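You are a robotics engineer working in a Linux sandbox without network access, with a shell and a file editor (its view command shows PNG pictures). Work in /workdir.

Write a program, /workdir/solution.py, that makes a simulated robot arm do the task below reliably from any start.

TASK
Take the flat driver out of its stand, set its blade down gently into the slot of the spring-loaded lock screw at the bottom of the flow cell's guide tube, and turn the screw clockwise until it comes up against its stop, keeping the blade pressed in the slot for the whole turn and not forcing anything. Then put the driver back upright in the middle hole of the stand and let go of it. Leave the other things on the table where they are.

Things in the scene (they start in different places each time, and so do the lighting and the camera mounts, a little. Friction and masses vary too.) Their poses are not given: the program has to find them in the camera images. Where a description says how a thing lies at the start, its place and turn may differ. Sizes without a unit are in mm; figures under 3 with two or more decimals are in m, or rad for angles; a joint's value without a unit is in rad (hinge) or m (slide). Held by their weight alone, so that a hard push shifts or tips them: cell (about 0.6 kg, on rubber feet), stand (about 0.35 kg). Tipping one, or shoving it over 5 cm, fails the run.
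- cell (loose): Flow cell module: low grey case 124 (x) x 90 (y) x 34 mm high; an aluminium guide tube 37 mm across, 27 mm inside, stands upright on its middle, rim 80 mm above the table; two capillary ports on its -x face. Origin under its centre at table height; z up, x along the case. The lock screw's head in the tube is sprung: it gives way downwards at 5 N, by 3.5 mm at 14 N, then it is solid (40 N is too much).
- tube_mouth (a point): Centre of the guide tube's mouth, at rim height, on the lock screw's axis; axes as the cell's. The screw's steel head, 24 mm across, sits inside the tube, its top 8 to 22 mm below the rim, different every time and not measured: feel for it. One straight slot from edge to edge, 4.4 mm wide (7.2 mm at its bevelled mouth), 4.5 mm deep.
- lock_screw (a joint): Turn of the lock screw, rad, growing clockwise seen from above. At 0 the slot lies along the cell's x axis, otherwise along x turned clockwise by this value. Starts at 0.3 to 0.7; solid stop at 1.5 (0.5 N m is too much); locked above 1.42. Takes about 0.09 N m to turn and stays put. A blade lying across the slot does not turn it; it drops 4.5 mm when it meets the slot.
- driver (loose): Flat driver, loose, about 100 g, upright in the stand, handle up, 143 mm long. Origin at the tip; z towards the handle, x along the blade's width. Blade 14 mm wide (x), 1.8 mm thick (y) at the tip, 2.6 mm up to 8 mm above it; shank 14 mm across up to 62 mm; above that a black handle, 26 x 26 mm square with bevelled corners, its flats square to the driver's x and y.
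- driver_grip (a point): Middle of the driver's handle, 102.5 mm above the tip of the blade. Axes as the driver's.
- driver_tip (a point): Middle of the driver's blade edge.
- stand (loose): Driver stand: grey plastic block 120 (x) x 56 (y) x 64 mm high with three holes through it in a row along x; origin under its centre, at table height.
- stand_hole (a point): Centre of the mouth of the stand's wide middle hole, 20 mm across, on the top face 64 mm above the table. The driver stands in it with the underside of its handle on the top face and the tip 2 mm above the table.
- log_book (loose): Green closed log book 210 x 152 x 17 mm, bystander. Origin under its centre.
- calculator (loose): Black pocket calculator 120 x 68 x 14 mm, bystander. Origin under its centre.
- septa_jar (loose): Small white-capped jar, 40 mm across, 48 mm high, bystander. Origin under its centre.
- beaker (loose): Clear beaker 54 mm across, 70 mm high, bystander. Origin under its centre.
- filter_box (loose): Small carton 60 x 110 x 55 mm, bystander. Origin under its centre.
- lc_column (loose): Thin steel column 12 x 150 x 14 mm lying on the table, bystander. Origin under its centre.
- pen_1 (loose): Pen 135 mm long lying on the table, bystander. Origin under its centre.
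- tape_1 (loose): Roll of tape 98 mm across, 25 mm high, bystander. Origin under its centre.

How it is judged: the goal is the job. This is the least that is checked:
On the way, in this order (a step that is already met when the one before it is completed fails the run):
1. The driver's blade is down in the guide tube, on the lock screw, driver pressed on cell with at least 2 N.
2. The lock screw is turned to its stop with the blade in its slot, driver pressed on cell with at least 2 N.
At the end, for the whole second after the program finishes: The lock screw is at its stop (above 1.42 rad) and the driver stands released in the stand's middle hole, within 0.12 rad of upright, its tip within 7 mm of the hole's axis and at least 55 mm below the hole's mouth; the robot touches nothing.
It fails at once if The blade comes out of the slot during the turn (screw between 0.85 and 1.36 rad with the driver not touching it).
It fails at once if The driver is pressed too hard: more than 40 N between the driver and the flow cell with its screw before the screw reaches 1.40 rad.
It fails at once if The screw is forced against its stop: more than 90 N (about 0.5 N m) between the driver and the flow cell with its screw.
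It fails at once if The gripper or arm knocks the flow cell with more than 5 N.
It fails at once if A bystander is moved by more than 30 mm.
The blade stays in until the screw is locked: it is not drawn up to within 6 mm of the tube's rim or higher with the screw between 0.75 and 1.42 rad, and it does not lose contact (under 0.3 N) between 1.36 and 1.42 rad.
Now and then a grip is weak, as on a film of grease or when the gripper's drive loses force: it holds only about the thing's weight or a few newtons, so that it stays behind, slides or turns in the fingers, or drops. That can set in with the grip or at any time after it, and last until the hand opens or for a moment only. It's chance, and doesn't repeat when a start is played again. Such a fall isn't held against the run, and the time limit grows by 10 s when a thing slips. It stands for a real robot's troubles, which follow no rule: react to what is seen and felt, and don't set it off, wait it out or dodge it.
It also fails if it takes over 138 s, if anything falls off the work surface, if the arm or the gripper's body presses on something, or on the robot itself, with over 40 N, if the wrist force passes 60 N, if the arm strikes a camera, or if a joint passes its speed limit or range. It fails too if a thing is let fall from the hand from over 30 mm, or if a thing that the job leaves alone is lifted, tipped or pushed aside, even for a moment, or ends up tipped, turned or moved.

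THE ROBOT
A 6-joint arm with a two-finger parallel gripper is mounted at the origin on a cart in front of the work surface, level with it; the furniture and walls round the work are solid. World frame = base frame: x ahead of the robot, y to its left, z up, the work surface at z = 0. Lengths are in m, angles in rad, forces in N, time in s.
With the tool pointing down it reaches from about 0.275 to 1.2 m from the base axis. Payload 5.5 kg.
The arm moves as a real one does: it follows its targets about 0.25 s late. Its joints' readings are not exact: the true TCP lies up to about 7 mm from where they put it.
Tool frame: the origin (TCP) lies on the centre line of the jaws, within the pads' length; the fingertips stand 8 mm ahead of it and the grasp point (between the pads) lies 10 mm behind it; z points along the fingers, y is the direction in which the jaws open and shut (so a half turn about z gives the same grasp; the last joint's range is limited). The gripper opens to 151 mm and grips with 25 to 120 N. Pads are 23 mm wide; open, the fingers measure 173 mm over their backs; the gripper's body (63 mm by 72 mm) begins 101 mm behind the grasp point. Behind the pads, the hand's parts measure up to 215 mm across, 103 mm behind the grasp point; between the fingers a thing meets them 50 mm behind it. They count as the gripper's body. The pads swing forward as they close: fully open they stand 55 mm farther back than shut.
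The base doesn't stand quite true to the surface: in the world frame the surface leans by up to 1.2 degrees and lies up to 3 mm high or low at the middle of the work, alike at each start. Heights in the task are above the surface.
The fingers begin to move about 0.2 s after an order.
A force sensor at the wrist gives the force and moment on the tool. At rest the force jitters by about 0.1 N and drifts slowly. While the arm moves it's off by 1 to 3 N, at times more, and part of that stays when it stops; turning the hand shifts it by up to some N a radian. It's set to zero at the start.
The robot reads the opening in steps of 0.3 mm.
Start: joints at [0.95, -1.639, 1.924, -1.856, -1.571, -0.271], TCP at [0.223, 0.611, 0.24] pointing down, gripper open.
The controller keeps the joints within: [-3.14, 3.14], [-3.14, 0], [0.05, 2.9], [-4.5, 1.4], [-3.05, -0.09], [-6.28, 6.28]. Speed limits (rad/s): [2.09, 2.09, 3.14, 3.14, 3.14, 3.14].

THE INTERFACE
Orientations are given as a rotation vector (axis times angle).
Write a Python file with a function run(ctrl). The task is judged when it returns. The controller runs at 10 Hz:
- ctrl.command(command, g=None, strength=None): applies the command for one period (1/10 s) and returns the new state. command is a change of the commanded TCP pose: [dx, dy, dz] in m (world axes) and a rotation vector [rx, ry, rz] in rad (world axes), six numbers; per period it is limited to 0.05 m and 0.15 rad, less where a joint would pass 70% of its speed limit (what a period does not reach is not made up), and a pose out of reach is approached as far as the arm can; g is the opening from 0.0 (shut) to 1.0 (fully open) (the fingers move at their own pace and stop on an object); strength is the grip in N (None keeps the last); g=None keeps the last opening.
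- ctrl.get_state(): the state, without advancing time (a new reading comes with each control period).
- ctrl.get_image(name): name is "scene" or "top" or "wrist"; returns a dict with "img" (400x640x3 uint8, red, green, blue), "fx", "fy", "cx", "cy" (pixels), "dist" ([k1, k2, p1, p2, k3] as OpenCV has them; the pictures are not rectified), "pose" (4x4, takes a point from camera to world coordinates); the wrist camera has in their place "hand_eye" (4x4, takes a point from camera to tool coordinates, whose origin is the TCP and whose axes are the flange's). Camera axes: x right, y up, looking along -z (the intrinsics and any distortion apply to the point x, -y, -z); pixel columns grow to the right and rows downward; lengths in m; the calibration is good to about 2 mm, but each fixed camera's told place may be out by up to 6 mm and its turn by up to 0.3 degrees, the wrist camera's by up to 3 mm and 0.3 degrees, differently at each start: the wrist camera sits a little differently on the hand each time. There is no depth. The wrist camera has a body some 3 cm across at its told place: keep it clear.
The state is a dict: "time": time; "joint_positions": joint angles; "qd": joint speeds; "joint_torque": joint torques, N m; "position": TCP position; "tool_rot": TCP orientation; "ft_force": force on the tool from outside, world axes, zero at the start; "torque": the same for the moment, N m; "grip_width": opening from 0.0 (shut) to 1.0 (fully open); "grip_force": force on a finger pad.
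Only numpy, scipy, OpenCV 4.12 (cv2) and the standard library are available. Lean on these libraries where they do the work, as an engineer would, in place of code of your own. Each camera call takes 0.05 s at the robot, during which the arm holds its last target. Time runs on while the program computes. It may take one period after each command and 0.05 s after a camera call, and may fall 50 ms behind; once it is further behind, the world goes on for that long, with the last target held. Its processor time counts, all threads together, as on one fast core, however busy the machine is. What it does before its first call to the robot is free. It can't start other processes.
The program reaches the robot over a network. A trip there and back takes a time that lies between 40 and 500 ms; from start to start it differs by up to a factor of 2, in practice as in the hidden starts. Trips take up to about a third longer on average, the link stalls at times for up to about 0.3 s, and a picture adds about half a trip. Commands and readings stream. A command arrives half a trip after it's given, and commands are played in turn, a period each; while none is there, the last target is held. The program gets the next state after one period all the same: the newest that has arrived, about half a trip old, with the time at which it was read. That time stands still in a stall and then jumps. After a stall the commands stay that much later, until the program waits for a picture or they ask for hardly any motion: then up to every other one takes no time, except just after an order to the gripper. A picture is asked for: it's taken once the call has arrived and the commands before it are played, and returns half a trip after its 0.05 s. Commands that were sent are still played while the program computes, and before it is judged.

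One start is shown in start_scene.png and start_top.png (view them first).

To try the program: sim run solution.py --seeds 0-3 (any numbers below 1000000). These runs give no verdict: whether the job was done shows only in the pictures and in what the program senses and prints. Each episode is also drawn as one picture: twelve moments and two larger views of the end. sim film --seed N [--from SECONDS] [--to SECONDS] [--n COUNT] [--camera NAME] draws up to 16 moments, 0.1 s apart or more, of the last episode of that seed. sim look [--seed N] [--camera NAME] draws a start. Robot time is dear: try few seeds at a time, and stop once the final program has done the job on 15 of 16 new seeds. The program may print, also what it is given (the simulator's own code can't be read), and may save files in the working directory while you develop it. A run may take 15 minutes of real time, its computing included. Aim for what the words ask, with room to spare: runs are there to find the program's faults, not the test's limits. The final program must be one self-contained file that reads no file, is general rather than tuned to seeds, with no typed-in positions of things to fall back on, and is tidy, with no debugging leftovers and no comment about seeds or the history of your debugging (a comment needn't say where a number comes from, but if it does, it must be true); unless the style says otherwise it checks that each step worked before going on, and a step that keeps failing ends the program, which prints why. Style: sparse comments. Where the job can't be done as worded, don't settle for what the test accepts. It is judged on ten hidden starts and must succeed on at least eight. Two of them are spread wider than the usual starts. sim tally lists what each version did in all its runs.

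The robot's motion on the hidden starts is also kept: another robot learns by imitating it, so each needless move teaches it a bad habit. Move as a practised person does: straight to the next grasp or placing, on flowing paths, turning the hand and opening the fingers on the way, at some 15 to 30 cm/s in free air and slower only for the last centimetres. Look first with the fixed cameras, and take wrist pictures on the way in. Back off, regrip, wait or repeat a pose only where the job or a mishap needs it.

```bash
cd /workdir; ls -la; sim --help; nproc; python3 -V
```

View /workdir/start_scene.png

View /workdir/start_top.png

```text
total 664
drwxr-xr-x  3 agent agent   4096 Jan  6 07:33 .
drwxr-xr-x 23 root  root    4096 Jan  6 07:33 ..
drwxr-xr-x  2 agent agent   4096 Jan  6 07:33 pics
-rw-r--r--  1 agent agent 398190 Jan  1  1970 start_scene.png
-rw-r--r--  1 agent agent 266153 Jan  1  1970 start_top.png
usage: sim [-h] {run,look,film,tally} ...

positional arguments:
  {run,look,film,tally}

options:
  -h, --help            show this help message and exit
4
Python 3.13.15
```

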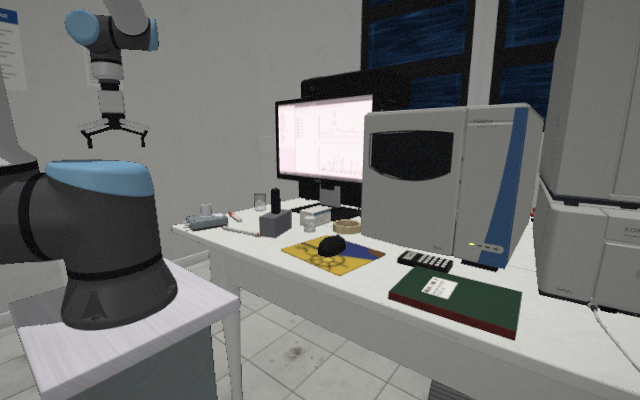

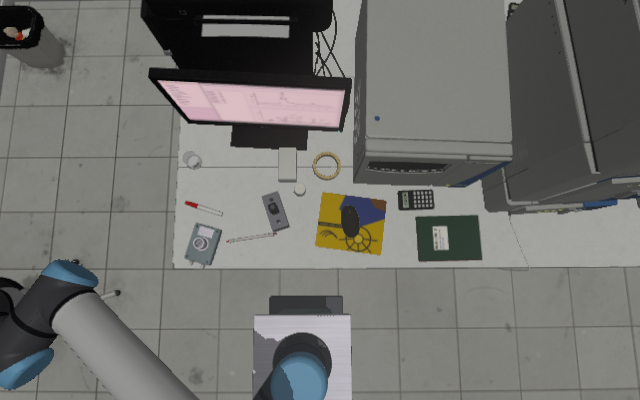

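```bash
cd /workdir; for c in run look film tally; do sim $c --help; done; ls pics; python3 -c "import cv2,scipy,numpy;print(cv2.__version__,scipy.__version__,numpy.__version__)"; pip list 2>/dev/null
```

```bash
cd /workdir; sim look --seed 1; sim look --seed 1 --camera wrist; ls pics
```

```text
usage: sim run [-h] [--seeds SEEDS] [--film] program

positional arguments:
  program

options:
  -h, --help     show this help message and exit
  --seeds SEEDS
  --film
usage: sim look [-h] [--seed SEED] [--camera CAMERA]

options:
  -h, --help       show this help message and exit
  --seed SEED
  --camera CAMERA
usage: sim film [-h] [--seed SEED] [--from START] [--to STOP] [--n N]
                [--camera CAMERA]

options:
  -h, --help       show this help message and exit
  --seed SEED
  --from START
  --to STOP
  --n N
  --camera CAMERA
usage: sim tally [-h] [program]

positional arguments:
  program

options:
  -h, --help  show this help message and exit
4.12.0 1.16.1 2.3.5
```

```text
picture: /workdir/pics/look_1.png
picture: /workdir/pics/look_2.png
look_1.png
look_2.png
```

View /workdir/pics/look_1.png

View /workdir/pics/look_2.png

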